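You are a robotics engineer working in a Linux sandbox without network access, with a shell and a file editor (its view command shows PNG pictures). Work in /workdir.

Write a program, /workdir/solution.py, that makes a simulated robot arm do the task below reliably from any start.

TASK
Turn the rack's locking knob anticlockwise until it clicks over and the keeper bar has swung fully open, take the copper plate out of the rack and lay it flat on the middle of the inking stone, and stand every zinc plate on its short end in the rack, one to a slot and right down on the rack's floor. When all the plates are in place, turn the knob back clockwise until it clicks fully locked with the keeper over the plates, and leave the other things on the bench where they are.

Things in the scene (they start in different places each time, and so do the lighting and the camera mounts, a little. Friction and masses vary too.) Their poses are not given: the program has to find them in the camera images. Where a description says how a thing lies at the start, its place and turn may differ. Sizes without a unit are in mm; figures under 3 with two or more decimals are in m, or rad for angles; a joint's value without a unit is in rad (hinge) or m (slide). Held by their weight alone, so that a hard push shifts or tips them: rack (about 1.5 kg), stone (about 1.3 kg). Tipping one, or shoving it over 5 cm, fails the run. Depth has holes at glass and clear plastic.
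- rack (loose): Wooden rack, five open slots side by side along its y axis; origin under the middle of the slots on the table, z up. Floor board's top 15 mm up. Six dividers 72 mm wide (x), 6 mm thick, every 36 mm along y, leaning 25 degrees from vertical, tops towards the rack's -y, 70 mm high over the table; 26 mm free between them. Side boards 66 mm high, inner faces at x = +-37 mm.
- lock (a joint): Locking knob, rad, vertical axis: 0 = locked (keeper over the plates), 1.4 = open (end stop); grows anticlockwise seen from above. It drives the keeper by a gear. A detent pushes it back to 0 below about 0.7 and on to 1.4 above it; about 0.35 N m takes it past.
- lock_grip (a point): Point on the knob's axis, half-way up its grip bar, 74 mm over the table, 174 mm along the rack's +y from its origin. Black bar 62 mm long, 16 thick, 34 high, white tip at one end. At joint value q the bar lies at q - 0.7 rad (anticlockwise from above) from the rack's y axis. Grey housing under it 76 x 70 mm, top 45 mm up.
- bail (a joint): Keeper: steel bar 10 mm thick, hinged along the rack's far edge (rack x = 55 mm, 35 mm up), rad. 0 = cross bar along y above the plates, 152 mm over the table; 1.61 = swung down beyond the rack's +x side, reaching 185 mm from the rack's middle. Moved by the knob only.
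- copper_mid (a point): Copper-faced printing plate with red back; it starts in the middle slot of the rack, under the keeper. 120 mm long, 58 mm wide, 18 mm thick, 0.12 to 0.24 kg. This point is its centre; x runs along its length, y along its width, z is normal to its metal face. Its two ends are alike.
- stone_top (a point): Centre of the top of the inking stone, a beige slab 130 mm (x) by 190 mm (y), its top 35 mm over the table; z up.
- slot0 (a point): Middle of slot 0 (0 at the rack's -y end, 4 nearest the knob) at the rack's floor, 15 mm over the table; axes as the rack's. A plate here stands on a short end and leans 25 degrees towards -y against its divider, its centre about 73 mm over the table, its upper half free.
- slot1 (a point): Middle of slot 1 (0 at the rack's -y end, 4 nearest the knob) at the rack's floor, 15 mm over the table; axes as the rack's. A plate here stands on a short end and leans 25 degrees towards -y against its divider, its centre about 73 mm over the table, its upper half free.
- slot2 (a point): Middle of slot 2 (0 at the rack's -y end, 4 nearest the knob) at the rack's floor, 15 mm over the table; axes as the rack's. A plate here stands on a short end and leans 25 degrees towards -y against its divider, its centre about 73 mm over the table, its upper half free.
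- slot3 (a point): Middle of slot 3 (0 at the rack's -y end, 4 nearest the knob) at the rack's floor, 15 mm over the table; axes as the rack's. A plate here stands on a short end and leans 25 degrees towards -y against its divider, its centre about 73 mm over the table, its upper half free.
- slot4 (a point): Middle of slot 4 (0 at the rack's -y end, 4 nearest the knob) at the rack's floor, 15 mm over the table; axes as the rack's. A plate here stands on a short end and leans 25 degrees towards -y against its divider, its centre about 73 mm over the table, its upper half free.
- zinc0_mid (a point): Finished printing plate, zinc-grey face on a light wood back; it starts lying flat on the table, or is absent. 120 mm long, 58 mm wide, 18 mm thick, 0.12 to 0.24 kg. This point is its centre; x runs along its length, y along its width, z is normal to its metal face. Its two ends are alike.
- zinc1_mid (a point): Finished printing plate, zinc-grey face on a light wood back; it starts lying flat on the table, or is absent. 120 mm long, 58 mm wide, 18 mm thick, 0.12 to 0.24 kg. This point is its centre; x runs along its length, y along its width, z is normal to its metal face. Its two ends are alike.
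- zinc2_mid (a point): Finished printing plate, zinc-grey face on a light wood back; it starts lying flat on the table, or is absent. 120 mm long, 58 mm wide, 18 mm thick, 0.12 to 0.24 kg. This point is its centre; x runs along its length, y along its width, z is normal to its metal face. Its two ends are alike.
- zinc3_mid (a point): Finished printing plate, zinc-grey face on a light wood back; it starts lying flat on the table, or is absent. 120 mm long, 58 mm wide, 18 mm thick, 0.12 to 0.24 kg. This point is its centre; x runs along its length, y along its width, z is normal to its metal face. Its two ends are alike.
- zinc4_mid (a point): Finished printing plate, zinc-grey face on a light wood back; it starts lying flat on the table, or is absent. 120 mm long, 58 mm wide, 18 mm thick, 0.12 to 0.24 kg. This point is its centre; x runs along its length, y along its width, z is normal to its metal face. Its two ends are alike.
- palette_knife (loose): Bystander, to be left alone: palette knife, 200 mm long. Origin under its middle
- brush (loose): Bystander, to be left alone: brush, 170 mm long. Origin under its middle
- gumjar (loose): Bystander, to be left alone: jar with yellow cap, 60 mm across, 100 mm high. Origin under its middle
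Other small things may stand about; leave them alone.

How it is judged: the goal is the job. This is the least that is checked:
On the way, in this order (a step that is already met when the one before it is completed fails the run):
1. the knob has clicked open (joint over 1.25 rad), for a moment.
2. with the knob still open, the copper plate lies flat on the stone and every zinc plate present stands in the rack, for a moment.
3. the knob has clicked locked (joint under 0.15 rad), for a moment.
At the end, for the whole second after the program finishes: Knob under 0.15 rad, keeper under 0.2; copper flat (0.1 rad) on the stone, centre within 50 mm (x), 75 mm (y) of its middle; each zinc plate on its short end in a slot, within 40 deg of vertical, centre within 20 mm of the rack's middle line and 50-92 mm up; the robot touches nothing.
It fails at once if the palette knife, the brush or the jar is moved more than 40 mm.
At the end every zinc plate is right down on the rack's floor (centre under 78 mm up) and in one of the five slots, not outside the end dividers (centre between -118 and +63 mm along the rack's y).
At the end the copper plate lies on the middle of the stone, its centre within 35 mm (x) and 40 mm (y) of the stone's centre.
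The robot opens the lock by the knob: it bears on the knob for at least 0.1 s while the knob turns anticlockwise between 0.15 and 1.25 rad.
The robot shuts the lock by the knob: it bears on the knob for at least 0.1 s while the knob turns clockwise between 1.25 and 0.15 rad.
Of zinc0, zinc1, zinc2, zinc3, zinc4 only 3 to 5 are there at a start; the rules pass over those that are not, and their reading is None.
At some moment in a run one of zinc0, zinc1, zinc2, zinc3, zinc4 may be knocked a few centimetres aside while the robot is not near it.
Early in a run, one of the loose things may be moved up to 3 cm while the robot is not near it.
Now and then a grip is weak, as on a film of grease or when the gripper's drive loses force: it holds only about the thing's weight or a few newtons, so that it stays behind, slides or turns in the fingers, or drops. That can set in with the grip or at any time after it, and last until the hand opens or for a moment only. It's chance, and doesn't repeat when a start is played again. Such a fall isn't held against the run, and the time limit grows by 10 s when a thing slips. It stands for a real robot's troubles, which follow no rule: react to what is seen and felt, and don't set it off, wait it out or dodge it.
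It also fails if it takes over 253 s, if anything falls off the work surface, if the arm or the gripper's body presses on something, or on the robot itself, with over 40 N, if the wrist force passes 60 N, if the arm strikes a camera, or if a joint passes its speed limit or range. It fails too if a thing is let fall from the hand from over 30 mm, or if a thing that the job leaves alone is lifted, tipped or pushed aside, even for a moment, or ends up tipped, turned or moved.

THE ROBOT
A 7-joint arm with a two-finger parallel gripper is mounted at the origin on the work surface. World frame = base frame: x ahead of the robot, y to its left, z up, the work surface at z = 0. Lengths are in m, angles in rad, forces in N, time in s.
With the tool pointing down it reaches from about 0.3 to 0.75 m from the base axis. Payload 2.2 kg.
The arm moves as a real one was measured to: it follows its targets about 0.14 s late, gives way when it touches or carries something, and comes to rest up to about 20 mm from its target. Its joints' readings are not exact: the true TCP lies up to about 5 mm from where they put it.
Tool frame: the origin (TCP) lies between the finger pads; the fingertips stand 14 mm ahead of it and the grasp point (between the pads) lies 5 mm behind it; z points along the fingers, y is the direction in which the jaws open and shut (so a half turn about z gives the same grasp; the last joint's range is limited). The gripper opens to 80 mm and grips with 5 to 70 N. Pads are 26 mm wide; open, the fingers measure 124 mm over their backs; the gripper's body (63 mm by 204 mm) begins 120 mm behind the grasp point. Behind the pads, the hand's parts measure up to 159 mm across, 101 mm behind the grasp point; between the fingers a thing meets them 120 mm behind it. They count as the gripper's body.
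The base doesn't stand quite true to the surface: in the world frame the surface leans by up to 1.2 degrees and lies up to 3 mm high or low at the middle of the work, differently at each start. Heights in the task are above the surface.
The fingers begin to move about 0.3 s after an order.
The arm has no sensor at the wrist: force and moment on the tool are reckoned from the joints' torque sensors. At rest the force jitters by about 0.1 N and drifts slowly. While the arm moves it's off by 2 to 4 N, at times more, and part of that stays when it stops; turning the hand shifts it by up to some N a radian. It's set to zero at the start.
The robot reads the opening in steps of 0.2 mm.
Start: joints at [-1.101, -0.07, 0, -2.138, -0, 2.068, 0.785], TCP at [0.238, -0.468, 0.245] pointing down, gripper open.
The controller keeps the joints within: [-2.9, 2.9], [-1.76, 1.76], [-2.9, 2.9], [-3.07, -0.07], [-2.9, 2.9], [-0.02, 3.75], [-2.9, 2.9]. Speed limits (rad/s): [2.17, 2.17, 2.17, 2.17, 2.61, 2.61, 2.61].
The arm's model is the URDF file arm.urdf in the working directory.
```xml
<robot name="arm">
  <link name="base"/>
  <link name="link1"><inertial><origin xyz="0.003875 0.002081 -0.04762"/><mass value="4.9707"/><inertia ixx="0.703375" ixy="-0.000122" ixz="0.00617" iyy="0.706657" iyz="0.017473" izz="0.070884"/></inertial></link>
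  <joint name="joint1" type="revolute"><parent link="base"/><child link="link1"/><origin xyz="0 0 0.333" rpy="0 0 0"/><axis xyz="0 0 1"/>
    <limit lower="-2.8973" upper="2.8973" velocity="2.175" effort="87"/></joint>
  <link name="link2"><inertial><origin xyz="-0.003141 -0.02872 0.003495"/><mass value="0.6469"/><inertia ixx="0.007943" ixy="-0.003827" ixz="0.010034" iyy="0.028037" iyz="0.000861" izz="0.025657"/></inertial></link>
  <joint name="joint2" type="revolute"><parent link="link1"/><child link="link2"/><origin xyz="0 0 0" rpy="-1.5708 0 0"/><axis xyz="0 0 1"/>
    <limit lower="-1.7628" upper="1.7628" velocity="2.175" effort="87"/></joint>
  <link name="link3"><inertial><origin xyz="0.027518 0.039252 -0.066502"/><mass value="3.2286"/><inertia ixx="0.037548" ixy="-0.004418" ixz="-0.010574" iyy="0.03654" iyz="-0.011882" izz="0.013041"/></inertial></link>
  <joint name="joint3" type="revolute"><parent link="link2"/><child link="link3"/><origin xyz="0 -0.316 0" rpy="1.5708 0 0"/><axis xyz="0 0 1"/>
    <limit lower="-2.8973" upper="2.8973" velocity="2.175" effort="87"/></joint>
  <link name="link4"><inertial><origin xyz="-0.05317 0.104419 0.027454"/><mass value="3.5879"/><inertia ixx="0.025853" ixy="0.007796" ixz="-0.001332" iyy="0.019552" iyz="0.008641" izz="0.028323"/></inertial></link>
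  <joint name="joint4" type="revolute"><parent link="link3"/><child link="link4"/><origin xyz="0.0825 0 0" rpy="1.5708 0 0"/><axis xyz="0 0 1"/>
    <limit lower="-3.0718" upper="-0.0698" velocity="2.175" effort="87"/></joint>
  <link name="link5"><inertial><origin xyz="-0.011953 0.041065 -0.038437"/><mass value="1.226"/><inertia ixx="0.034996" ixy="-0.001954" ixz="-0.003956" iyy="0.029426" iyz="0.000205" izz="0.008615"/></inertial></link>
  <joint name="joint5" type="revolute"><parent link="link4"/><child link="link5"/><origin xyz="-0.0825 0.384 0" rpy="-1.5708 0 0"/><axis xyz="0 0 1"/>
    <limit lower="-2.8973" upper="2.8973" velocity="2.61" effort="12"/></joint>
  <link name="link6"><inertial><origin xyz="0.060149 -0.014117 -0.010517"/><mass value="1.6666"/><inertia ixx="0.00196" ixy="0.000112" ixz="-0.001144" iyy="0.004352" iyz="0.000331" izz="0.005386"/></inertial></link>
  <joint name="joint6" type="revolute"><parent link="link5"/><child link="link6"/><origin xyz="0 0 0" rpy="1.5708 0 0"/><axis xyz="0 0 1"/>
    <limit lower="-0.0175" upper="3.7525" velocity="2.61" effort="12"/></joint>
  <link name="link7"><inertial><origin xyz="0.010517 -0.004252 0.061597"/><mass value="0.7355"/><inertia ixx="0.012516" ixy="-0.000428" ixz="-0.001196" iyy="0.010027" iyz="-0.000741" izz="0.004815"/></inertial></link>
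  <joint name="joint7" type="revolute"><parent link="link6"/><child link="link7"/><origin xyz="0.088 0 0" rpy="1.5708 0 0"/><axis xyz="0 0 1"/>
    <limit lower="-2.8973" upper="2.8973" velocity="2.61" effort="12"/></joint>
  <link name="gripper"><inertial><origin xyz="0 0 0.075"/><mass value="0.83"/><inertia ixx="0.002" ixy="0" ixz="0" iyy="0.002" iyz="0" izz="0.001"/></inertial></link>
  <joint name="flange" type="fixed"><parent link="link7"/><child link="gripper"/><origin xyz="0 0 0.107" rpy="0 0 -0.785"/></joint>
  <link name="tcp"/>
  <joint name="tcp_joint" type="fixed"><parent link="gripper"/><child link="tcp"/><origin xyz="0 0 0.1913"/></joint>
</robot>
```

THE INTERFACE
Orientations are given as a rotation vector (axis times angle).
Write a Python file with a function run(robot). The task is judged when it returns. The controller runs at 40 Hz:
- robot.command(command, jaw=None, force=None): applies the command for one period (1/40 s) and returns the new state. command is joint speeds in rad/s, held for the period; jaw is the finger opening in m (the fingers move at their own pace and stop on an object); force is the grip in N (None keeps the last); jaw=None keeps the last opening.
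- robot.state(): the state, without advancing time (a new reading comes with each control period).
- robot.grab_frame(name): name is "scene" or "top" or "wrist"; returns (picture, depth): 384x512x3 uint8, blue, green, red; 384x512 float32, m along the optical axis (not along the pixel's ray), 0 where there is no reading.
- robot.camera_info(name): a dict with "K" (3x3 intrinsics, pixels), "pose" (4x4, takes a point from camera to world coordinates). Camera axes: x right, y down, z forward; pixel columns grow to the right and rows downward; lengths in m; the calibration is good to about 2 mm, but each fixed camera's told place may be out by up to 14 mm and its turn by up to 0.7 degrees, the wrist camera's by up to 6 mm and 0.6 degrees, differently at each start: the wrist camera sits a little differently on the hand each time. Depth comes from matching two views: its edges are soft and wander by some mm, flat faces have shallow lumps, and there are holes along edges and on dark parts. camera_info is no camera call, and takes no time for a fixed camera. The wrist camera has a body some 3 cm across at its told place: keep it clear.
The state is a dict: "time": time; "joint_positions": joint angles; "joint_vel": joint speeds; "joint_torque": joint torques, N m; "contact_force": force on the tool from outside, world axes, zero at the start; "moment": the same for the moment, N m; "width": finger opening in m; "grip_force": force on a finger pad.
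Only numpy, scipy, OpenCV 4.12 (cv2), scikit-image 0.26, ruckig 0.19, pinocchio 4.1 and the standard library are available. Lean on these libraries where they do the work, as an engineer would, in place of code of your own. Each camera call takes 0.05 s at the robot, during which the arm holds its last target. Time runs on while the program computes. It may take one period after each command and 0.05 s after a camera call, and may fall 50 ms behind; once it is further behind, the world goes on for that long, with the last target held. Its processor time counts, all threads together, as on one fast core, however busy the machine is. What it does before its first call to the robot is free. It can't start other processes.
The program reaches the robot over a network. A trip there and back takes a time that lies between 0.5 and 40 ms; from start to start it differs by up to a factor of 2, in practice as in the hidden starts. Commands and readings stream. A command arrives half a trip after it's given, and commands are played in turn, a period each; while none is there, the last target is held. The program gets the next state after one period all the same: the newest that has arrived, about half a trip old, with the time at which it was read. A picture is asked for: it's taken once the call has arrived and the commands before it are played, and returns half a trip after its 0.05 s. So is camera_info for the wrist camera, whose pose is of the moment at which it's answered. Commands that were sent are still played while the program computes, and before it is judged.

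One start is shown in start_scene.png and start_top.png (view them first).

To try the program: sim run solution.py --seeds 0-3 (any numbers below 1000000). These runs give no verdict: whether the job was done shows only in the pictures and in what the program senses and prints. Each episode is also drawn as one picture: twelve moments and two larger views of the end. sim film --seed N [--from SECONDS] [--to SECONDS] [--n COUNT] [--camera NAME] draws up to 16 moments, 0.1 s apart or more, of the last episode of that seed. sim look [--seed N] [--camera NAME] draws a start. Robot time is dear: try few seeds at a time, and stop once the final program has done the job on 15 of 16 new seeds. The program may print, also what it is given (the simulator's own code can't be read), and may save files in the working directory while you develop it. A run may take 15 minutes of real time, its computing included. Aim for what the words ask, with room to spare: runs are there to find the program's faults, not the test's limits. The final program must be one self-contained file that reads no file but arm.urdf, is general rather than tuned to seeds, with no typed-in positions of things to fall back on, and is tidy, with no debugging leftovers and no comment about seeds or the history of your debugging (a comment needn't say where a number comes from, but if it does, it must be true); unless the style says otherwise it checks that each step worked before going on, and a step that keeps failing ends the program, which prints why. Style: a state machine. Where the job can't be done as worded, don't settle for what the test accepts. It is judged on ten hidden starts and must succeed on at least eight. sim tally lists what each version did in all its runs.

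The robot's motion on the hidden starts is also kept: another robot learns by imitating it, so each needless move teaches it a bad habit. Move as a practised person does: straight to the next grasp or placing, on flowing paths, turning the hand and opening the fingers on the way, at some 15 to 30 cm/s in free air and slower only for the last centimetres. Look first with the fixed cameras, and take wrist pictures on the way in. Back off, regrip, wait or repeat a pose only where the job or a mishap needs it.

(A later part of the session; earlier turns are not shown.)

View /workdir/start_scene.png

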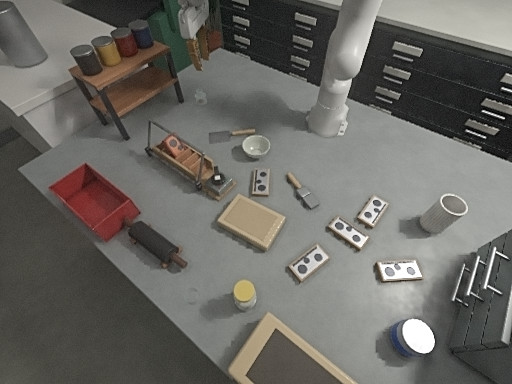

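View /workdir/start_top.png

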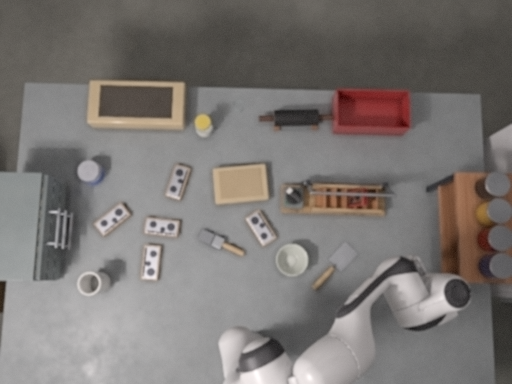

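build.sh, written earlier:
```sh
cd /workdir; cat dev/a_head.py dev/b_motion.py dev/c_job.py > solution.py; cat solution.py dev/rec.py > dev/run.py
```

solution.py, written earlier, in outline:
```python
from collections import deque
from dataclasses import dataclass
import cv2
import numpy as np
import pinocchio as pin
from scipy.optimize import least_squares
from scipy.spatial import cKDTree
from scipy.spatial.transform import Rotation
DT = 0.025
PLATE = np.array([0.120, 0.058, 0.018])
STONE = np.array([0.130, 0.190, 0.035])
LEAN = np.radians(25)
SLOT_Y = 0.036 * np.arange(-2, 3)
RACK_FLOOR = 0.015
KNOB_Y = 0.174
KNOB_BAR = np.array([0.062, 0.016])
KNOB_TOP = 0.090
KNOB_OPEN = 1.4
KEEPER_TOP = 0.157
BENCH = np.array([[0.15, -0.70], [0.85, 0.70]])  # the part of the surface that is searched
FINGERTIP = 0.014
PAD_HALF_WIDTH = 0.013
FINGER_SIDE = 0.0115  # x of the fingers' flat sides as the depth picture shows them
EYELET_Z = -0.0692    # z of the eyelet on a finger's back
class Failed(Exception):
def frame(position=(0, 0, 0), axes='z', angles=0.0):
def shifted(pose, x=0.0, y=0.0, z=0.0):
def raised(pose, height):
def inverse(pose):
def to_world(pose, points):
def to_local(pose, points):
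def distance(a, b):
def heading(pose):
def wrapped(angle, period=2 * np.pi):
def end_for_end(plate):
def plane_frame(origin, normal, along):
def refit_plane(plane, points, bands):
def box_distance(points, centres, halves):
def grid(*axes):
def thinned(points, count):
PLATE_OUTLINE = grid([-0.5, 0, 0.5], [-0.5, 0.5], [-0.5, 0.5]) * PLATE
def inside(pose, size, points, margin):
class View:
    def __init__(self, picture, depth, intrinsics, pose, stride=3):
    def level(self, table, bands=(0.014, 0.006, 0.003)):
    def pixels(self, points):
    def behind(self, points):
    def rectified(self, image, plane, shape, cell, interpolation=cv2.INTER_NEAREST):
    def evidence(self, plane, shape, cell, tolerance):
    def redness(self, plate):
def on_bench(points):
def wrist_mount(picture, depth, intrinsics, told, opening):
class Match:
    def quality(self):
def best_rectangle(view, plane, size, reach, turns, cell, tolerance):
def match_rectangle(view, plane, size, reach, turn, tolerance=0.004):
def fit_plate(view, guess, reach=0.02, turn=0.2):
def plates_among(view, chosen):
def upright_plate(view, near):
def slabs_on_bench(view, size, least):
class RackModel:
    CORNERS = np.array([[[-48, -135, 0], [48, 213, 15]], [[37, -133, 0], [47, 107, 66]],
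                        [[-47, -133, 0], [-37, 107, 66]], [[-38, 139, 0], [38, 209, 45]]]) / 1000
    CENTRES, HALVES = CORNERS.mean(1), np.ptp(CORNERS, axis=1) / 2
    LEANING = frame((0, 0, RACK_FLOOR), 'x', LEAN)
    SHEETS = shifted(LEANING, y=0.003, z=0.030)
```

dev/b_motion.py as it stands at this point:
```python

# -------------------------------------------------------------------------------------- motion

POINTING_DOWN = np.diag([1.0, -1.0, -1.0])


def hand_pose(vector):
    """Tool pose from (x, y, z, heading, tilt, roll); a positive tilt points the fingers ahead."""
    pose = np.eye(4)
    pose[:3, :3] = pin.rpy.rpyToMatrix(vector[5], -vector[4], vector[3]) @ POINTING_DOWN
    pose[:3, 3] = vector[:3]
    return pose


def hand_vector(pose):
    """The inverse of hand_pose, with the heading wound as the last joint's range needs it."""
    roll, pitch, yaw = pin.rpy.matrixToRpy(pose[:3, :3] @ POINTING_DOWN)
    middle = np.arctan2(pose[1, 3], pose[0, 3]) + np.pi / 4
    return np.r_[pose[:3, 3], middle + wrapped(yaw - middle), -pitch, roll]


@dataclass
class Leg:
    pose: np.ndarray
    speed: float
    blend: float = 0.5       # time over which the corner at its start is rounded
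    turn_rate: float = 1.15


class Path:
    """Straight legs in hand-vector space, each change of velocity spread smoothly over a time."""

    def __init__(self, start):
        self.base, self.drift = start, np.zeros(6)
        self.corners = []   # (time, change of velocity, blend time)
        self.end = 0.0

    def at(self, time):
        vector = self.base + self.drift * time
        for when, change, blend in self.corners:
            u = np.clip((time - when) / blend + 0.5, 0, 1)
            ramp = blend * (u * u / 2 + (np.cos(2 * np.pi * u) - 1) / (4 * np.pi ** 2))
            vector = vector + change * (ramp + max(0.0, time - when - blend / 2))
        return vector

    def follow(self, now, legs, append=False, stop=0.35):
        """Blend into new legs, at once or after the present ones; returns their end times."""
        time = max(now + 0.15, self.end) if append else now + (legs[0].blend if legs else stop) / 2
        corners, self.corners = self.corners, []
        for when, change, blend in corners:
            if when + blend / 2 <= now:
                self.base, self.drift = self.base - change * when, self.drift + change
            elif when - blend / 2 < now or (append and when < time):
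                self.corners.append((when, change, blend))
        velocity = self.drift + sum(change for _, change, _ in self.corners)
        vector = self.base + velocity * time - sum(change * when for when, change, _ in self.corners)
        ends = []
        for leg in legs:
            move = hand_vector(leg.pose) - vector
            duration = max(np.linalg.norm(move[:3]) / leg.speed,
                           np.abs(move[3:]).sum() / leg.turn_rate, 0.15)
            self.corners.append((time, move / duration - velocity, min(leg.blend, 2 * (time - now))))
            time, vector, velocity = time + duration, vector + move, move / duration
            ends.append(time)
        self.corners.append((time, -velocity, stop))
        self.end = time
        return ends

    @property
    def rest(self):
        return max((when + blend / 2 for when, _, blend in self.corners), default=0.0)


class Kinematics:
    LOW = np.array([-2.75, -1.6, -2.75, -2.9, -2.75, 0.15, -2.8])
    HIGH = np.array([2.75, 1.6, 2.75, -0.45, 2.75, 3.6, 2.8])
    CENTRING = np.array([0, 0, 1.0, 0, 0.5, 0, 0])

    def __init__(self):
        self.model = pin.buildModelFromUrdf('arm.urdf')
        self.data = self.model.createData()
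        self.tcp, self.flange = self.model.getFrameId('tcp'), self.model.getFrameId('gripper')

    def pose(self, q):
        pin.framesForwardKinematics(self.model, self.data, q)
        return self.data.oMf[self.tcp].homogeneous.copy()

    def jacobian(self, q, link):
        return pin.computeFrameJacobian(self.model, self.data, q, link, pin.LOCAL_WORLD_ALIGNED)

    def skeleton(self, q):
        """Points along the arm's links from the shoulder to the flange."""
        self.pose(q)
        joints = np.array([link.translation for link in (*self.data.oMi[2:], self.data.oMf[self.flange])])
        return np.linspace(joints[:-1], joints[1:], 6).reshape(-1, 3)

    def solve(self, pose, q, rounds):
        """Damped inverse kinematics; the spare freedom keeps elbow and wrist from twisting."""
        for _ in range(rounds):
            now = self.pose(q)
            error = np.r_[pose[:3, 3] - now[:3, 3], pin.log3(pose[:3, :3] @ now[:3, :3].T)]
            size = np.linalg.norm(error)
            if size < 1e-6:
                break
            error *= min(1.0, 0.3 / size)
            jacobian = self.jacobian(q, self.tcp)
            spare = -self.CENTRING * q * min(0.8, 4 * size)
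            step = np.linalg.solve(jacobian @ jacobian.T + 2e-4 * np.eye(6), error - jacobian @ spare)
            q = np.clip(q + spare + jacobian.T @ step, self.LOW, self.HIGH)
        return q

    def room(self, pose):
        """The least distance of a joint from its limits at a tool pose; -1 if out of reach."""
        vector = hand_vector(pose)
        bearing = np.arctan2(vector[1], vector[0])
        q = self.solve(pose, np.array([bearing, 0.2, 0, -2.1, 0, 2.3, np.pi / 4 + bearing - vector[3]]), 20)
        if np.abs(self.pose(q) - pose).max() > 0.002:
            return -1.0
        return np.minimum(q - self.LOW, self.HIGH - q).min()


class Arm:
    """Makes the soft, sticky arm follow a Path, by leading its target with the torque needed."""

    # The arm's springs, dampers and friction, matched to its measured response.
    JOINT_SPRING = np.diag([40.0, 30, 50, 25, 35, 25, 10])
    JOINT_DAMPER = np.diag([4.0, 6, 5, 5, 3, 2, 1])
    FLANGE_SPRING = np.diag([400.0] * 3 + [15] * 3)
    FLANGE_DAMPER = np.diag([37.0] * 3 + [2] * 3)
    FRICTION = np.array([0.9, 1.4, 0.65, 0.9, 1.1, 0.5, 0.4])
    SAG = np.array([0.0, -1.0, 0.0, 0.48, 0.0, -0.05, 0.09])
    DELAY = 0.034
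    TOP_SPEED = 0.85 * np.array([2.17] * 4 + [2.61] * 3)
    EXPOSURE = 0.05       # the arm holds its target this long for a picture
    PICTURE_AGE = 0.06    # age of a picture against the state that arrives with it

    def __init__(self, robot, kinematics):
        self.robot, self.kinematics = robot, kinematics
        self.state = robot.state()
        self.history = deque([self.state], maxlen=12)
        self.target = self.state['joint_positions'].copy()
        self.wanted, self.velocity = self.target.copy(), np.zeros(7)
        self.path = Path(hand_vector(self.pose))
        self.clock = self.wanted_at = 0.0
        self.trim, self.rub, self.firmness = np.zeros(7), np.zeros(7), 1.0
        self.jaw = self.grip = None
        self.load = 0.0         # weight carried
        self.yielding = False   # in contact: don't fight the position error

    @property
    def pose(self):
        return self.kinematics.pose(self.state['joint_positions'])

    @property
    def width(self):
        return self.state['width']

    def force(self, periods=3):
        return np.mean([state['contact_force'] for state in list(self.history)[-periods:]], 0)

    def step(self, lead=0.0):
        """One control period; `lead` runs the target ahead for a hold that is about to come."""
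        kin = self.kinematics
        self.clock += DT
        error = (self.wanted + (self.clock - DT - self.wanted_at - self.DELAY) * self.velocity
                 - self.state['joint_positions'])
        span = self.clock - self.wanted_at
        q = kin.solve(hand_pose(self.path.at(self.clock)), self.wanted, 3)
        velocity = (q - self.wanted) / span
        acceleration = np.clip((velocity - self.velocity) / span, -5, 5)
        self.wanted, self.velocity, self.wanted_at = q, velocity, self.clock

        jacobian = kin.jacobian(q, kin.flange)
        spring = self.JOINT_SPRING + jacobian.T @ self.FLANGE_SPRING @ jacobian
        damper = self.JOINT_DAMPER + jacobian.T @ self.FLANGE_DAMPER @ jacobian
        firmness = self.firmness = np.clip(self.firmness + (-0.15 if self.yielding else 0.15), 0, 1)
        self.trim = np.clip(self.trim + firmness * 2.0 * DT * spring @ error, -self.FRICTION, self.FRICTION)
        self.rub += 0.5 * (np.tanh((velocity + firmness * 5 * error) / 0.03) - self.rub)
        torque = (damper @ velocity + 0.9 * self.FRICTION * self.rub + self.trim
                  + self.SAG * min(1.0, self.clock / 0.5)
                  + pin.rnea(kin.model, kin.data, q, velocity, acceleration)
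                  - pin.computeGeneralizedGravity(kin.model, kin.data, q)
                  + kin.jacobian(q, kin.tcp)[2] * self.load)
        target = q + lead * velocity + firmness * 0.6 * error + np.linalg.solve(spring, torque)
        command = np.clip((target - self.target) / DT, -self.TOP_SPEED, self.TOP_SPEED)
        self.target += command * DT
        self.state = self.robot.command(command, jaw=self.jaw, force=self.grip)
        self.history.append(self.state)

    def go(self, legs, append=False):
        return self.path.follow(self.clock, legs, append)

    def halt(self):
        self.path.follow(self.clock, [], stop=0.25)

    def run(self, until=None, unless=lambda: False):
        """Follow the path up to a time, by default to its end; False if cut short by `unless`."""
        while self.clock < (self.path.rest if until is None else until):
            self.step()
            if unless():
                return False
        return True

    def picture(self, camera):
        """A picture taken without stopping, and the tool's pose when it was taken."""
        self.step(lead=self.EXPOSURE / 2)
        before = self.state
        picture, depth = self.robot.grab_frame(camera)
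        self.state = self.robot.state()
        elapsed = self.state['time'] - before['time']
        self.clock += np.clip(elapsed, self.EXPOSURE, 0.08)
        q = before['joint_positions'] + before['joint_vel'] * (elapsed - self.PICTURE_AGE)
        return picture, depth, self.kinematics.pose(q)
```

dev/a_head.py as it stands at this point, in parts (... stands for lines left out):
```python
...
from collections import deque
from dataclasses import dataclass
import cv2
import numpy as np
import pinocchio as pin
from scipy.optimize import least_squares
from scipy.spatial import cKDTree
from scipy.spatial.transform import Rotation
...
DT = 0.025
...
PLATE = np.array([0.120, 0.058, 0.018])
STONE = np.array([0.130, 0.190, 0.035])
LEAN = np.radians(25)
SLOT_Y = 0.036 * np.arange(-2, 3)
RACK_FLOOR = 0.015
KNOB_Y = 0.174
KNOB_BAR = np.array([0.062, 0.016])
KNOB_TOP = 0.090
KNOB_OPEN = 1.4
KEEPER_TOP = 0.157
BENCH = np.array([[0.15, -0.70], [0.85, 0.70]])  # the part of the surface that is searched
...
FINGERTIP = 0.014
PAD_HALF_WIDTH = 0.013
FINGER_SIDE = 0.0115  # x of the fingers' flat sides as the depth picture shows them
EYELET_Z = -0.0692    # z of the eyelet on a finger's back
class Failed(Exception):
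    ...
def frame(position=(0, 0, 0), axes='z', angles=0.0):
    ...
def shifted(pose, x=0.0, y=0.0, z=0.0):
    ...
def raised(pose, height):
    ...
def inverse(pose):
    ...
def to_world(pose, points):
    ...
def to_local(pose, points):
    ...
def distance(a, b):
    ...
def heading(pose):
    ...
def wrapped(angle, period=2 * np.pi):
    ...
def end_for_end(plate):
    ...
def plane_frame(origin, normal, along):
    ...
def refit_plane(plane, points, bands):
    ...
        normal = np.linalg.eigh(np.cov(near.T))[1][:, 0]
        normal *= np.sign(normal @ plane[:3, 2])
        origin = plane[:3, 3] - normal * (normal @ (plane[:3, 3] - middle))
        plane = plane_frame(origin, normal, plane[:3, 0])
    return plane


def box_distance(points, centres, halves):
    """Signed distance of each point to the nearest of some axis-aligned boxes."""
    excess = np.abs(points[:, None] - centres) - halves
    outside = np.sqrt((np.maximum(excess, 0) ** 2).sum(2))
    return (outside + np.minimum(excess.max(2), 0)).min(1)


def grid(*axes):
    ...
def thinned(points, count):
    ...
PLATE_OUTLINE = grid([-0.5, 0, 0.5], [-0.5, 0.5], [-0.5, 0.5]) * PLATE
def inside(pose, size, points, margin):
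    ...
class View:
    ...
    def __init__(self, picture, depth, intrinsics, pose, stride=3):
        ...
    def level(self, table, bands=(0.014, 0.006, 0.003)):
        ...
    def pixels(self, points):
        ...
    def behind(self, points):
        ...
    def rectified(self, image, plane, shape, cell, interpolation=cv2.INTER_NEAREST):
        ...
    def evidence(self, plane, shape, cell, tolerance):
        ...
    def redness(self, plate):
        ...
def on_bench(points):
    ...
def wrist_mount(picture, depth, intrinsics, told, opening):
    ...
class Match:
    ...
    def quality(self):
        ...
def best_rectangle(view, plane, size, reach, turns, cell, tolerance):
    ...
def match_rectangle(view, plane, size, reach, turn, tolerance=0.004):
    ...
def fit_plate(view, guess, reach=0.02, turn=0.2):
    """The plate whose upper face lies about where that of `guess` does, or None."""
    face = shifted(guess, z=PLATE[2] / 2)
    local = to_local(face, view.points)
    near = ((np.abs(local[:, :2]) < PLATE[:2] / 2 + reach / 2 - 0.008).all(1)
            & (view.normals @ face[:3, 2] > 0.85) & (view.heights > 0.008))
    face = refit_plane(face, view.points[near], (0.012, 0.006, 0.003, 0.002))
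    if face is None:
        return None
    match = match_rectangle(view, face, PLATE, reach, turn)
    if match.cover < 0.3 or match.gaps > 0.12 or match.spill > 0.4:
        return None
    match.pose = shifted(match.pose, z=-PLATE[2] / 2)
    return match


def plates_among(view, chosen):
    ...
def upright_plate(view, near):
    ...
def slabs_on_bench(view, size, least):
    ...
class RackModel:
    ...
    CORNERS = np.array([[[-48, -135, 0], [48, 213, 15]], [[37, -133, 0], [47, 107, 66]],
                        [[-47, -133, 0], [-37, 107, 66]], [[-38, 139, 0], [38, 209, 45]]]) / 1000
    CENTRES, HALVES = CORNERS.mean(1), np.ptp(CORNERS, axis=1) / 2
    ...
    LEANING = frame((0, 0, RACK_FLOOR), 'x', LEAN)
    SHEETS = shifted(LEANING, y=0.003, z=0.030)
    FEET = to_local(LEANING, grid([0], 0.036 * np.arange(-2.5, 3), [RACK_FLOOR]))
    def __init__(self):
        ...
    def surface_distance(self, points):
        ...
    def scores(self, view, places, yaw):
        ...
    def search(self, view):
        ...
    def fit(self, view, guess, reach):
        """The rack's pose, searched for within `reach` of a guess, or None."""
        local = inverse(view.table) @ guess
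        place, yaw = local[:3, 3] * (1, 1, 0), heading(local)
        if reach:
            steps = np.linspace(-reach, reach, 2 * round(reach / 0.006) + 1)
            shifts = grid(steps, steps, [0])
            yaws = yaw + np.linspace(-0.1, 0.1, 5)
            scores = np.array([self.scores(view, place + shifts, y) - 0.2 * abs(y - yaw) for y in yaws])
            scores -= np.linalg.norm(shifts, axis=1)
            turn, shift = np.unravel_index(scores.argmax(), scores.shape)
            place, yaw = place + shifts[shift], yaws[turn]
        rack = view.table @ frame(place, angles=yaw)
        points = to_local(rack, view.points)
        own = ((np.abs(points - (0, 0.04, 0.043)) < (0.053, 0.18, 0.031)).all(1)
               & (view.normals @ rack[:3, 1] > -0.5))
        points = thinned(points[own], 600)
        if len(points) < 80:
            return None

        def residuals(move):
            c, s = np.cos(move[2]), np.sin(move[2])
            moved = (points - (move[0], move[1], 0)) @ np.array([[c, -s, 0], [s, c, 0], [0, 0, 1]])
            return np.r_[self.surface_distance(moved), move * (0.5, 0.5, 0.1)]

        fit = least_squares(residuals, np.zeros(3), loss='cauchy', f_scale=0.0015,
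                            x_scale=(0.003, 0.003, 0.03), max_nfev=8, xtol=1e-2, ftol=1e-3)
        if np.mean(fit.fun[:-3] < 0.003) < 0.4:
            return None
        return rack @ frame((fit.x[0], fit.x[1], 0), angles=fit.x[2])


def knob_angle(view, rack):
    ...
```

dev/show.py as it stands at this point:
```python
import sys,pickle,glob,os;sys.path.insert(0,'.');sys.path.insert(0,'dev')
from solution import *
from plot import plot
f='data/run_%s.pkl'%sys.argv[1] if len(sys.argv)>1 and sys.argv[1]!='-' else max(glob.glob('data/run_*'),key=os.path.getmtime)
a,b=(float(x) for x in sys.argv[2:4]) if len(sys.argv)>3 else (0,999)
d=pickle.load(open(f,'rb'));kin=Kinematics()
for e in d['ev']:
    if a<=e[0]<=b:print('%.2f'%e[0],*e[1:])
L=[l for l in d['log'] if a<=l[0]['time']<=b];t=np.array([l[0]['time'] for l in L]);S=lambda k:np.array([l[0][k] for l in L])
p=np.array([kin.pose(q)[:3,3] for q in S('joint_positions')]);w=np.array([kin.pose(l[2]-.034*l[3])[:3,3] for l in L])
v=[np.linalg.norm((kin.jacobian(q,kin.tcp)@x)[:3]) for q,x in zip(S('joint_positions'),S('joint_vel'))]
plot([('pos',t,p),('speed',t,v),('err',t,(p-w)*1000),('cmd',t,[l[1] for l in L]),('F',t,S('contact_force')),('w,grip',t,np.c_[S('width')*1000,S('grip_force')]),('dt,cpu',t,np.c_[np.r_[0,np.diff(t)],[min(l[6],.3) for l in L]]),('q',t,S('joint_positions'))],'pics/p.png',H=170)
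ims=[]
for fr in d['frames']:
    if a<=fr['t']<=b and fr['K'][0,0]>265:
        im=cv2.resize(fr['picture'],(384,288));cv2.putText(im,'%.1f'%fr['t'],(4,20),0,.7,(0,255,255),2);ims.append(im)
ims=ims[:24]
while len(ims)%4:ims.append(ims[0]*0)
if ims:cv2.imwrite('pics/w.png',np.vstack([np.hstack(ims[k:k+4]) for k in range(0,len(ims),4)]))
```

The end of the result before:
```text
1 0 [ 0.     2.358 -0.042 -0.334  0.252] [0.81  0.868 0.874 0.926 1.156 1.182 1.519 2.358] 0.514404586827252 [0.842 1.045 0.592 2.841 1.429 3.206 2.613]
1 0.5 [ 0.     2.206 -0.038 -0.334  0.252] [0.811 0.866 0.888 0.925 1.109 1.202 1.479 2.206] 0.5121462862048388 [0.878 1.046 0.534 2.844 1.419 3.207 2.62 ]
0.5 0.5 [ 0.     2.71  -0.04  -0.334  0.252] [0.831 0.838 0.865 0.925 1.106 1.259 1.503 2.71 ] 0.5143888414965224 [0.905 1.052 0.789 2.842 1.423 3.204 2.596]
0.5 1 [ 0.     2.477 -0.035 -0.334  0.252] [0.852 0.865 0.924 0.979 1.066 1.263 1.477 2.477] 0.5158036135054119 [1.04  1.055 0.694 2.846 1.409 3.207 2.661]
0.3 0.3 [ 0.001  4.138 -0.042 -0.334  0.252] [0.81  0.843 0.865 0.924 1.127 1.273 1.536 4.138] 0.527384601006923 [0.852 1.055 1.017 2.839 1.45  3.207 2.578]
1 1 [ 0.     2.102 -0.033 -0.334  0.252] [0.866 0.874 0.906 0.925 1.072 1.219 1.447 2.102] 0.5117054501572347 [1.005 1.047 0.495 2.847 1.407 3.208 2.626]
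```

```bash
cd /workdir; python - <<'E'
p='dev/b_motion.py';s=open(p).read()
s=s.replace("CENTRING = np.array([0, 0, 1.0, 0, 0.5, 0, 0])","CENTRING = np.array([0, 0, 1.0, 0, 1.0, 0, 0])")
s=s.replace('''        """The least distance of a joint from its limits at a tool pose; -1 if out of reach."""''','''        """How far a tool pose is from the joint limits and a stretched wrist; -1 if out of reach."""''')
s=s.replace("        return np.minimum(q - self.LOW, self.HIGH - q).min()","        return min((q - self.LOW).min(), (self.HIGH - q).min(), max(0.05, 3.1 - q[5]))")
a=s.index("        self.clock += DT\n");b=s.index("        jacobian = kin.jacobian(q, kin.flange)")
s=s[:a]+'''        span = DT + self.held_for
        error = self.wanted + (self.held_for - self.DELAY) * self.velocity - self.state['joint_positions']
        haste = (np.abs(self.velocity) / self.SPEED_LIMIT).max() / self.pace
        self.pace += 0.3 * (0.55 / max(0.55, haste) - self.pace)
        self.clock += self.pace * DT
        q = kin.solve(hand_pose(self.path.at(self.clock)), self.wanted, 3)
        velocity = (q - self.wanted) / span
        acceleration = np.clip((velocity - self.velocity) / span, -5, 5)
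        self.wanted, self.velocity, self.held_for = q, velocity, 0.0

'''+s[b:]
s=s.replace("        self.clock = self.wanted_at = 0.0\n","        self.clock, self.pace = 0.0, 1.0   # the path's time, which slows where a joint would race\n        self.held_for = 0.0\n")
s=s.replace("    TOP_SPEED = 0.85 * np.array([2.17] * 4 + [2.61] * 3)","    SPEED_LIMIT = np.array([2.17] * 4 + [2.61] * 3)")
s=s.replace("-self.TOP_SPEED, self.TOP_SPEED)","-0.85 * self.SPEED_LIMIT, 0.85 * self.SPEED_LIMIT)")
s=s.replace("        self.clock += np.clip(elapsed, self.EXPOSURE, 0.08)\n","        self.held_for = np.clip(elapsed, self.EXPOSURE, 0.09)\n        self.clock += self.pace * self.held_for\n")
open(p,'w').write(s)
E
sed -i 's/for c3,c5 in .*/for c3,c5 in [(1,1)]:/' dev/t5.py; sh dev/build.sh;OMP_NUM_THREADS=1 python dev/t5.py; time sim run dev/run.py --seeds 1-4
```

```text
1 1 [ 0.     2.102 -0.033 -0.334  0.252] [0.866 0.874 0.925 1.043 1.219 1.447 1.986 2.102] 0.5202614164320326 [1.031 1.047 0.657 2.847 1.768 3.247 2.626]
seed 1: ran (25.33 s, 0.57 s of it while the program computed)
  peaks (forces smoothed over 0.04 s; joint_speed as a share of its limit): {'wrist_N': 6.05, 'joint_speed': 0.56}
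  printed:
    23.4 s: the plate does not stand right down in its slot
    Traceback (most recent call last):
      File "/workdir/dev/run.py", line 1395, in run
        ev('STATE',state.__name__);seq.append('%s@%.0f'%(state.__name__,robot.state()['time']));state=state()
                                                                                                      ~~~~~^^
      File "/workdir/dev/run.py", line 1313, in search
        matches = [match for match in plates_among(view, self.unexplained(view, near))
                                                         ~~~~~~~~~~~~~~~~^^^^^^^^^^^^
      File "/workdir/dev/run.py", line 916, in unexplained
        for plate in [*self.racked.values()] + [self.copper] * self.copper_laid:
                                               ~~~~~~~~~~~~~~^~~~~~~~~~~~~~~~~~
    TypeError: can't multiply sequence by non-int of type 'numpy.bool'
    
    0.2653 zinc 3 racked [] survey@0 turn_knob@1 choose@7 fetch@7 lift@10 lay@10 choose@15 fetch@15 lift@17 stand@18 search@23
seed 2: ran (24.12 s, 0.33 s of it while the program computed)
  peaks (forces smoothed over 0.04 s; joint_speed as a share of its limit): {'wrist_N': 4.87, 'joint_speed': 0.44}
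  printed:
    22.2 s: the plate does not stand right down in its slot
    Traceback (most recent call last):
      File "/workdir/dev/run.py", line 1395, in run
        ev('STATE',state.__name__);seq.append('%s@%.0f'%(state.__name__,robot.state()['time']));state=state()
                                                                                                      ~~~~~^^
      File "/workdir/dev/run.py", line 1313, in search
        matches = [match for match in plates_among(view, self.unexplained(view, near))
                                                         ~~~~~~~~~~~~~~~~^^^^^^^^^^^^
      File "/workdir/dev/run.py", line 916, in unexplained
        for plate in [*self.racked.values()] + [self.copper] * self.copper_laid:
                                               ~~~~~~~~~~~~~~^~~~~~~~~~~~~~~~~~
    TypeError: can't multiply sequence by non-int of type 'numpy.bool'
    
    0.2481 zinc 3 racked [] survey@0 turn_knob@0 choose@7 fetch@7 lift@9 lay@10 choose@14 fetch@14 lift@16 stand@17 search@22
seed 3: ran (26.49 s, 0.64 s of it while the program computed)
  peaks (forces smoothed over 0.04 s; joint_speed as a share of its limit): {'wrist_N': 6.14, 'joint_speed': 0.49}
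  printed:
    24.6 s: the plate does not stand right down in its slot
    Traceback (most recent call last):
      File "/workdir/dev/run.py", line 1395, in run
        ev('STATE',state.__name__);seq.append('%s@%.0f'%(state.__name__,robot.state()['time']));state=state()
                                                                                                      ~~~~~^^
      File "/workdir/dev/run.py", line 1313, in search
        matches = [match for match in plates_among(view, self.unexplained(view, near))
                                                         ~~~~~~~~~~~~~~~~^^^^^^^^^^^^
      File "/workdir/dev/run.py", line 916, in unexplained
        for plate in [*self.racked.values()] + [self.copper] * self.copper_laid:
                                               ~~~~~~~~~~~~~~^~~~~~~~~~~~~~~~~~
    TypeError: can't multiply sequence by non-int of type 'numpy.bool'
    
    0.2312 zinc 3 racked [] survey@0 turn_knob@1 choose@7 fetch@7 lift@10 lay@10 choose@14 fetch@14 lift@18 stand@18 search@25
seed 4: ran (27.01 s, 0.55 s of it while the program computed)
  peaks (forces smoothed over 0.04 s; joint_speed as a share of its limit): {'wrist_N': 8.91, 'joint_speed': 0.44}
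  printed:
    25.1 s: the plate does not stand right down in its slot
    Traceback (most recent call last):
      File "/workdir/dev/run.py", line 1395, in run
        ev('STATE',state.__name__);seq.append('%s@%.0f'%(state.__name__,robot.state()['time']));state=state()
                                                                                                      ~~~~~^^
      File "/workdir/dev/run.py", line 1313, in search
        matches = [match for match in plates_among(view, self.unexplained(view, near))
                                                         ~~~~~~~~~~~~~~~~^^^^^^^^^^^^
      File "/workdir/dev/run.py", line 916, in unexplained
        for plate in [*self.racked.values()] + [self.copper] * self.copper_laid:
                                               ~~~~~~~~~~~~~~^~~~~~~~~~~~~~~~~~
    TypeError: can't multiply sequence by non-int of type 'numpy.bool'
    
    0.2594 zinc 4 racked [] survey@0 turn_knob@1 choose@7 fetch@7 lift@9 lay@10 choose@14 fetch@14 lift@18 stand@18 search@25
seed 1 drawn, picture: /workdir/pics/film_33_1.png
seed 2 drawn, picture: /workdir/pics/film_33_2.png
seed 3 drawn, picture: /workdir/pics/film_33_3.png
seed 4 drawn, picture: /workdir/pics/film_33_4.png
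4 run

real	1m3.419s
user	0m0.044s
sys	0m0.010s
```

```bash
cd /workdir; wc -l dev/[abc]_*.py solution.py; python dev/show.py 0.2653 17 30;  python dev/show.py 0.2594 17 30
```

View /workdir/pics/w.png

```text
   441 dev/a_head.py
   217 dev/b_motion.py
   699 dev/c_job.py
  1357 solution.py
  2714 total
17.12 STATE lift
17.67 fit_plate d=[2.9, 1.2, -0.3] cover 0.89 gaps 0.05 spill 0.01 rackframe [16.2, 598.0, 51.0] nz 89.0
17.67 update_held (True, [17.7, -0.0, 25.2], np.float64(30.3))
17.67 STATE stand
19.75 fit d=[1.1, 4.0, -0.1] yaw -0.000
19.75 fit_plate d=[0.0, 1.2, 0.1] cover 0.89 gaps 0.03 spill 0.00 rackframe [-0.5, 118.4, 178.8] nz 43.1
19.75 update_held (True, [17.8, -0.0, 25.1], np.float64(30.2))
20.48 fit d=[-4.7, -1.6, 1.1] yaw -0.002
20.48 fit_plate d=[0.0, 1.2, 0.0] cover 0.88 gaps 0.04 spill 0.00 rackframe [4.1, -64.9, 164.8] nz 25.5
20.48 update_held (True, [17.9, -0.0, 25.0], np.float64(30.2))
22.32 fit d=[0.2, 0.0, -0.7] yaw -0.000
22.32 fit_plate d=[0.5, -2.4, 5.3] cover 0.61 gaps 0.06 spill 0.11 rackframe [2.9, -22.9, 75.1] nz 33.2
22.32 update_held (True, [20.9, 0.0, 20.6], np.float64(21.5))
23.36 fit_plate d=[2.7, -2.4, 3.5] cover 0.63 gaps 0.04 spill 0.08 rackframe [2.4, -26.5, 70.6] nz 39.2
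23.36 mishap the plate does not stand right down in its slot
23.36 STATE search
23.87 fit d=[0.1, -0.4, 0.1] yaw -0.004
17.63 STATE lift
18.18 fit_plate d=[1.1, 0.0, 0.6] cover 0.88 gaps 0.05 spill 0.01 rackframe [-330.6, 832.9, 55.1] nz 89.4
18.18 update_held (True, [16.6, -0.0, 23.5], np.float64(30.5))
18.18 STATE stand
21.47 fit d=[-3.5, 1.5, 0.7] yaw -0.004
21.47 fit_plate d=[0.0, -0.0, 0.1] cover 0.88 gaps 0.04 spill 0.01 rackframe [-58.8, 69.7, 184.1] nz 36.6
21.47 update_held (True, [16.7, 0.0, 23.3], np.float64(30.3))
22.21 fit d=[-1.3, -0.9, -0.4] yaw 0.003
22.21 fit_plate d=[1.2, -0.0, 0.1] cover 0.88 gaps 0.04 spill 0.01 rackframe [0.9, -101.4, 165.2] nz 24.5
22.21 update_held (True, [17.8, 0.0, 23.9], np.float64(30.2))
24.04 fit d=[0.4, 0.5, -0.5] yaw -0.001
24.04 fit_plate d=[1.4, 6.0, 5.7] cover 0.62 gaps 0.08 spill 0.11 rackframe [-5.8, -58.2, 73.9] nz 33.4
24.04 update_held (True, [21.9, -0.0, 19.6], np.float64(21.1))
25.08 fit_plate d=[3.8, -2.4, 4.2] cover 0.63 gaps 0.04 spill 0.10 rackframe [2.4, -61.3, 69.9] nz 39.1
25.08 mishap the plate does not stand right down in its slot
25.08 STATE search
25.59 fit d=[0.0, -0.2, 0.6] yaw 0.003
```

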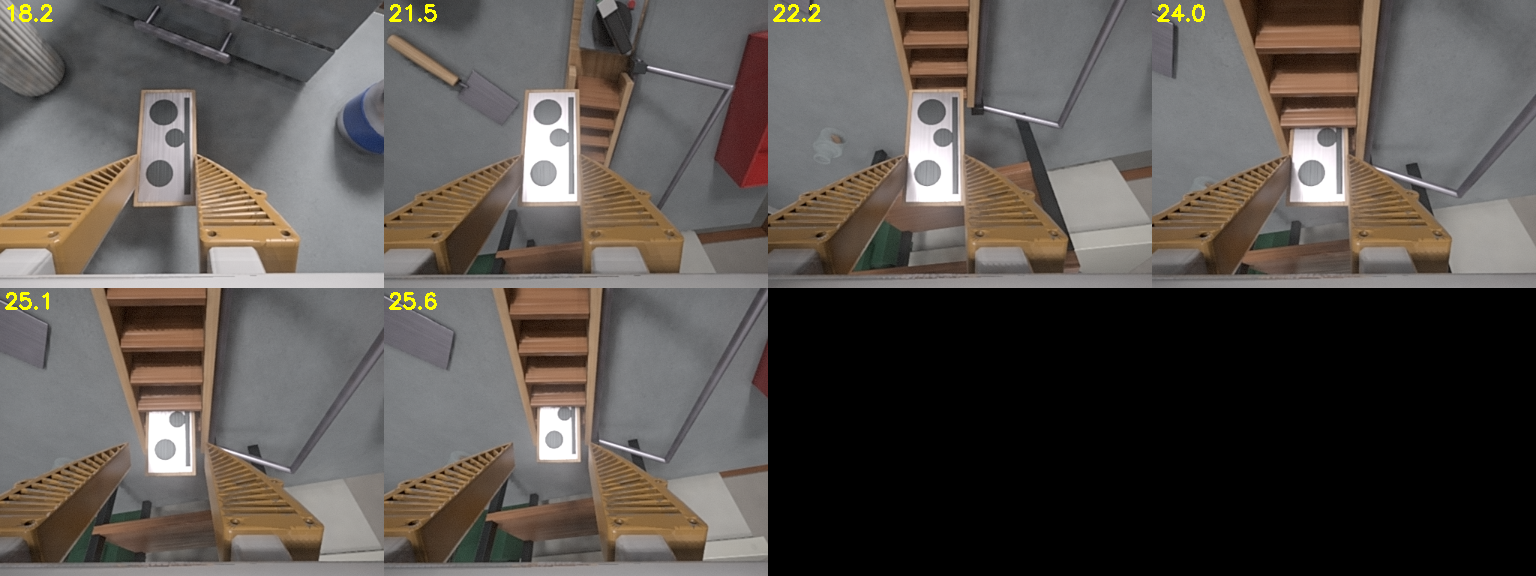

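```bash
cd /workdir; python - <<'E'
p='dev/a_head.py';s=open(p).read()
s=s.replace('''def box_distance(''','''def likeliest_plane(guess, points):
    """The plane that most of the points lie in, as a frame next to `guess` (RANSAC)."""
    if len(points) < 25:
        return None
    a, b, c = np.random.default_rng(0).choice(points, (3, 80))
    normals = np.cross(b - a, c - a)
    normals /= np.linalg.norm(normals, axis=1, keepdims=True) + 1e-12
    offsets = np.abs(thinned(points, 500) @ normals.T - (a * normals).sum(1))
    best = ((offsets < 0.0012).sum(0) * (np.abs(normals @ guess[:3, 2]) > 0.8)).argmax()
    inliers = points[np.abs((points - a[best]) @ normals[best]) < 0.0015]
    plane = refit_plane(guess, inliers, (np.inf,))
    return None if plane is None else refit_plane(plane, points, (0.0015, 0.0015))


def box_distance(''')
s=s.replace('''    local = to_local(face, view.points)
    near = ((np.abs(local[:, :2]) < PLATE[:2] / 2 + reach / 2 - 0.008).all(1)
            & (view.normals @ face[:3, 2] > 0.85) & (view.heights > 0.008))
    face = refit_plane(face, view.points[near], (0.012, 0.006, 0.003, 0.002))
''','''    near = (inside(face, (*PLATE[:2] + reach - 0.016, 0.026), view.points, 0)
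            & (view.normals @ face[:3, 2] > 0.85) & (view.heights > 0.008))
    face = likeliest_plane(face, view.points[near])
''')
open(p,'w').write(s)
p='dev/c_job.py';s=open(p).read()
s=s.replace("[*self.racked.values()] + [self.copper] * self.copper_laid:","[*self.racked.values()] + ([self.copper] if self.copper_laid else []):")
open(p,'w').write(s)
E
sh dev/build.sh; cat > dev/t6.py <<'E'
import sys,time,glob,pickle;sys.path.insert(0,'.')
from solution import *
np.set_printoptions(precision=1,suppress=True,linewidth=200)
rm=RackModel()
for tag,slot in (('0.2653',2),('0.2594',1),('0.2481',2),('0.2312',2)):
  d=pickle.load(open('data/run_%s.pkl'%tag,'rb'))
  for fr in d['frames'][-5:]:
    if fr['K'][0,0]<265:continue
    v=View(fr['picture'],fr['depth'],fr['K'],fr['pose']).level(fr['table']);r=fr['rack'];t=time.time()
    m=fit_plate(v,slot_pose(r,slot,LEAN+.07));t=time.time()-t
    print(tag,'%.1f'%fr['t'],m and (to_local(r,m.pose[:3,3])*1000,'%.1f'%np.degrees(np.arcsin(m.pose[2,2])),slot_of(r,m.pose),'%.2f'%m.quality),'%.3f'%t)
    ch=rm.surface_distance(to_local(r,v.points))>.004;ch&=np.linalg.norm(v.points-slot_pose(r,slot)[:3,3],axis=1)<.22;t=time.time()
    print('     ',[(to_local(r,m.pose[:3,3])*1000,'%.2f'%m.quality) for m in plates_among(v,ch)],'%.3f'%(time.time()-t))
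  # rack search from displaced priors on the mid-route pictures
  for fr in d['frames']:
    if fr['held'] is None or fr['K'][0,0]<265 or fr['t']<17:continue
    v=View(fr['picture'],fr['depth'],fr['K'],fr['pose']).level(fr['table']);r=rm.fit(v,fr['rack'],0)
    if r is None:continue
    o=[]
    for dx,dy,a in [(0,0,0),(0,.03,0),(0,-.03,0),(.03,0,.05),(-.02,.02,-.1),(0,.02,0),(0,-.02,0)]:
        x=rm.fit(v,r@frame((dx,dy,0),angles=a),.036);o.append(None if x is None else round(distance(x,r)*1000,1))
    print('   rack %.1f'%fr['t'],*o)
E
OMP_NUM_THREADS=1 python dev/t6.py
```

```text
0.2653 20.5 None 0.008
      [(array([  0. , -66.5, 167.2]), '0.79'), (array([-49.3, -12.1, 272.6]), '0.12')] 0.247
0.2653 22.3 (array([  0. , -27.6,  72.2]), '24.8', (2, True), '0.52') 0.008
      [(array([  0. , -27.5,  72. ]), '0.52'), (array([-49.8,  25.5, 175.5]), '0.17')] 0.169
0.2653 23.4 (array([  0. , -29.6,  67.7]), '32.6', (2, True), '0.51') 0.007
      [(array([ -0.5, -29.7,  67.9]), '0.50')] 0.164
0.2653 23.9 (array([  0. , -28.8,  69. ]), '32.7', (2, True), '0.49') 0.007
      [(array([ -0.5, -29.2,  69.6]), '0.49')] 0.096
   rack 19.8 0.6 0.5 0.8 0.6 0.4 0.5 2.5
   rack 20.5 4.4 36.2 4.3 4.4 3.8 4.5 4.3
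   rack 22.3 0.2 36.0 0.2 0.2 36.0 36.0 0.2
0.2594 22.2 None 0.008
      [(array([   0.3, -102.4,  164.8]), '0.79')] 0.132
0.2594 24.0 (array([ -0. , -63.1,  71.7]), '24.6', (1, True), '0.53') 0.006
      [(array([  0. , -62.9,  71.3]), '0.53'), (array([-35.4, -55.1,  73.8]), '0.24'), (array([-51.3, -12. , 172.8]), '0.19')] 0.139
0.2594 25.1 (array([  0. , -65.2,  68. ]), '32.2', (1, True), '0.50') 0.007
      [(array([  0.3, -65.3,  68.2]), '0.49'), (array([-59.9,   5. , 196.2]), '0.17'), (array([-59.7,   5. , 196.1]), '0.16')] 0.149
0.2594 25.6 (array([ -1.2, -64. ,  68.9]), '32.3', (1, True), '0.49') 0.008
      [(array([ -0.2, -64.1,  69.1]), '0.49')] 0.104
   rack 21.5 0.0 0.0 0.0 0.0 0.1 0.0 0.0
   rack 22.2 0.2 36.0 36.0 0.6 0.5 0.3 0.2
   rack 24.0 0.2 36.0 36.0 36.0 0.0 0.0 0.1
0.2481 19.3 None 0.009
      [(array([ -0.1, -65.3, 166.6]), '0.82')] 0.103
0.2481 21.2 (array([ -0. , -27. ,  72.4]), '26.2', (2, True), '0.53') 0.008
      [(array([  0.4, -26.9,  72.1]), '0.53')] 0.180
0.2481 22.2 (array([  1.8, -28.9,  68.9]), '33.7', (2, True), '0.52') 0.008
      [(array([  1.5, -29.1,  69.2]), '0.52')] 0.106
0.2481 22.7 (array([  1.7, -29. ,  68.9]), '33.4', (2, True), '0.52') 0.007
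      [(array([  1.7, -29.4,  69.4]), '0.52')] 0.105
   rack 18.6 0.1 0.2 0.1 0.0 0.1 0.0 0.2
   rack 19.3 0.2 36.0 36.1 0.3 0.6 0.7 0.0
   rack 21.2 0.1 35.9 0.1 0.1 0.2 35.9 0.2
0.2312 21.6 None 0.010
      [(array([  0.9, -65.3, 166.4]), '0.81')] 0.210
0.2312 23.5 (array([ -0. , -27.2,  72.3]), '25.5', (2, True), '0.54') 0.010
      [(array([  0.4, -27.3,  72.5]), '0.54')] 0.201
0.2312 24.6 (array([  0. , -29.7,  69.9]), '33.1', (2, True), '0.52') 0.009
      [(array([ -0.4, -29.5,  69.5]), '0.51'), (array([-59.3,  46.7, 202.4]), '0.10')] 0.109
0.2312 25.1 (array([  0.1, -29.6,  69.3]), '32.6', (2, True), '0.49') 0.010
      [(array([ -0.3, -29.3,  68.8]), '0.49')] 0.127
   rack 20.9 0.9 3.1 3.3 0.8 0.6 1.7 0.8
   rack 21.6 3.6 36.1 36.2 3.6 3.6 3.5 3.3
   rack 23.5 0.1 36.0 0.1 0.0 36.0 36.0 0.0
```

```bash
cd /workdir; cat > dev/t7.py <<'E'
import sys,time,glob,pickle;sys.path.insert(0,'.')
import solution
from solution import *
import scipy.optimize as so
np.set_printoptions(precision=2,suppress=True,linewidth=200)
rm=RackModel();V=[]
for f in glob.glob('data/run_*'):
  for fr in pickle.load(open(f,'rb'))['frames']:
    if fr['K'][0,0]<265 or fr['rack'] is None:continue
    v=View(fr['picture'],fr['depth'],fr['K'],fr['pose']).level(fr['table']);r=rm.fit(v,fr['rack'],.012)
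    if r is not None:V.append((v,r))
print(len(V))
for kw in [{},dict(max_nfev=15,xtol=1e-3,ftol=1e-5),dict(f_scale=.003,max_nfev=10,xtol=1e-3,ftol=1e-4),dict(loss='soft_l1',f_scale=.001,max_nfev=10,xtol=1e-3,ftol=1e-4),dict(loss='linear',max_nfev=10)]:
    solution.least_squares=lambda f,x,**k:so.least_squares(f,x,**{**k,**kw})
    S=[];M=[];t=time.time()
    for v,r in V:
        o=[rm.fit(v,r@frame((dx,dy,0),angles=a),0) for dx,dy,a in [(.004,0,0),(-.004,0,0),(0,.004,.02),(0,-.004,-.02)]]
        if any(x is None for x in o):continue
        P=np.array([to_local(r,x[:3,3]) for x in o])*1000;S.append(np.ptp(P,axis=0)[:2]);M.append(P.mean(0)[:2])
    print(kw,len(S),np.percentile(S,[50,90,100],axis=0).T.ravel(),np.mean(M,0),np.std(M,0),(time.time()-t)/len(V)/4)
E
OMP_NUM_THREADS=1 python dev/t7.py
```

```text
57
{} 57 [0.75 3.55 6.1  0.06 0.26 8.03] [ 0.23 -0.01] [0.46 0.06] 0.026511514395998234
{'max_nfev': 15, 'xtol': 0.001, 'ftol': 1e-05} 57 [0.58 3.14 6.08 0.06 0.3  8.03] [ 0.2 -0. ] [0.47 0.06] 0.036215483096607944
{'f_scale': 0.003, 'max_nfev': 10, 'xtol': 0.001, 'ftol': 0.0001} 57 [1.92 3.95 6.08 0.06 0.23 8.02] [ 0.52 -0.04] [0.51 0.06] 0.027875233114811413
{'loss': 'soft_l1', 'f_scale': 0.001, 'max_nfev': 10, 'xtol': 0.001, 'ftol': 0.0001} 57 [2.41 4.12 6.08 0.06 0.32 8.03] [ 0.58 -0.06] [0.56 0.07] 0.02461360211957965
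{'loss': 'linear', 'max_nfev': 10} 57 [4.01 5.64 7.15 0.12 1.49 8.02] [ 1.06 -0.51] [0.83 0.59] 0.01791683309956601
```

```bash
cd /workdir; python - <<'E'
p='dev/a_head.py';s=open(p).read()
s=s.replace('''        return rack @ frame((fit.x[0], fit.x[1], 0), angles=fit.x[2])
''','''        return self.centred(view, rack @ frame((fit.x[0], fit.x[1], 0), angles=fit.x[2]))

    @staticmethod
    def centred(view, rack):
        """The rack moved across onto the tops of its side boards, which the surface fit holds loosely."""
        tops = view.evidence(shifted(rack, y=-0.013, z=0.066), (230, 121), 0.001, 0.005)
        boards = np.exp(-((np.abs(np.arange(-54, 55)) - 42) / 5.0) ** 2)
        score = np.correlate(np.maximum(tops, 0).sum(0), boards, 'valid')
        return shifted(rack, x=0.001 * (score.argmax() - len(score) // 2)) if score.max() > 600 else rack
''')
open(p,'w').write(s)
E
sh dev/build.sh; cat > dev/t7.py <<'E'
import sys,time,glob,pickle;sys.path.insert(0,'.')
from solution import *
np.set_printoptions(precision=1,suppress=True,linewidth=200)
rm=RackModel();c=RackModel.centred
for f in glob.glob('data/run_*'):
  R0=None;print(f)
  for fr in pickle.load(open(f,'rb'))['frames']:
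    if fr['K'][0,0]<265 or fr['rack'] is None:continue
    v=View(fr['picture'],fr['depth'],fr['K'],fr['pose']).level(fr['table']);rm.centred=lambda v,r:r;r=rm.fit(v,fr['rack'],.012)
    if r is None:continue
    if R0 is None:R0=r
    tops = v.evidence(shifted(r, y=-0.013, z=0.066), (230, 121), 0.001, 0.005)
    print('  %.1f'%fr['t'],to_local(R0,r[:3,3])*1000,'%.1f'%(to_local(R0,c(v,r)[:3,3])[0]*1000),np.maximum(tops,0)[:,np.r_[13:24,97:108]].sum().round())
E
OMP_NUM_THREADS=1 python dev/t7.py
```

```text
data/run_0.2481.pkl
  2.4 [0. 0. 0.] -4.0 1354.0
  6.6 [-1.4  2.  -2.3] -3.4 985.0
  8.0 [-1.7  3.  -0.9] -1.7 3618.0
  10.0 [-1.9  1.5 -1.9] -1.9 2871.0
  12.0 [-2.3  0.2 -0.8] -2.3 0.0
  13.9 [-3.7  1.6 -2.8] -3.7 0.0
  18.6 [-0.4  5.5 -2.9] -2.4 1082.0
  19.3 [-1.6  2.7 -0.9] -2.6 2444.0
  21.2 [-2.4  2.1 -1.6] -2.4 2862.0
  22.2 [-2.3  1.9 -1.9] -2.3 3545.0
  22.7 [-2.   2.  -1.7] -2.0 3663.0
data/run_0.2312.pkl
  2.6 [0. 0. 0.] -2.0 1754.0
  6.8 [ 0.8 -1.4 -0.1] -0.2 1178.0
  8.2 [-1.7  1.8  0.9] -1.7 3575.0
  10.3 [-3.2  0.7 -0.2] -3.2 2549.0
  20.9 [0.9 0.3 0.2] 0.9 563.0
  21.6 [-3.   0.9  0.1] -3.0 2346.0
  23.5 [-2.5  1.7  0. ] -1.5 2754.0
  24.6 [-2.5  1.4 -0.3] -2.5 3384.0
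  25.1 [-2.4  1.2 -0.1] -2.4 3626.0
data/run_0.2639.pkl
  2.7 [0. 0. 0.] -3.0 1520.0
  6.9 [-0.8 -2.6  2.3] -1.8 927.0
  8.1 [-3.9 -1.  -0.1] -3.9 3628.0
  10.1 [-4.1 -0.2  0.8] -4.1 2655.0
  21.7 [-3.4 -2.   1.1] -4.4 1326.0
  22.4 [-4.5  0.   0.5] -4.5 1650.0
  24.2 [-3.8  1.   0.9] -3.8 2770.0
  25.2 [-4.2  0.8  0.9] -3.2 3031.0
  26.9 [-3.7  0.8  1.3] -3.7 0.0
  29.8 [-3.2 -2.6  1.7] -2.2 1385.0
  30.6 [-4.2  0.1  0.8] -4.2 2070.0
  32.3 [-3.5  1.   0.9] -3.5 2813.0
  33.4 [-4.   0.9  0.8] -4.0 3440.0
  41.2 [-2.1 -3.3  1.8] -2.1 130.0
  41.9 [-3.3  0.2  0.9] -4.3 2368.0
  43.7 [-3.4  1.2  0.8] -3.4 2777.0
  44.7 [-3.8  1.6  1.8] -3.8 3453.0
  46.0 [-0.8 -2.8  2.1] -2.8 1346.0
  50.1 [ 0.2 -0.9  0.2] -3.8 1539.0
data/run_0.2594.pkl
  2.4 [0. 0. 0.] -2.0 1719.0
  6.6 [ 1.2 -0.9 -0.9] -0.8 1205.0
  8.0 [-2.4  0.9  0.5] -2.4 3527.0
  10.0 [-3.4 -0.2 -1.5] -3.4 2601.0
  21.5 [-2.3  0.7 -0.2] -4.3 1362.0
  22.2 [-3.6 -0.3 -0.6] -3.6 1967.0
  24.0 [-3.2  0.2 -1.1] -3.2 2663.0
  25.1 [-3.  -0.7 -2.1] -3.0 3254.0
  25.6 [-3.1  0.  -0.5] -3.1 3411.0
data/run_0.2653.pkl
  2.6 [0. 0. 0.] -4.0 1494.0
  6.8 [-0.5 -1.3 -0.7] -1.5 1496.0
  8.2 [-4.   0.3 -0.1] -4.0 3305.0
  10.2 [-4.5  0.4 -1.5] -4.5 2634.0
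  19.8 [ 0.5  2.7 -0.8] -2.5 643.0
  20.5 [-4.2  1.1  0.3] -4.2 2330.0
  22.3 [-4.   1.1 -0.4] -4.0 2806.0
  23.4 [-3.7  0.3 -1.8] -3.7 3176.0
  23.9 [-4.   0.8 -0.4] -4.0 3313.0
```

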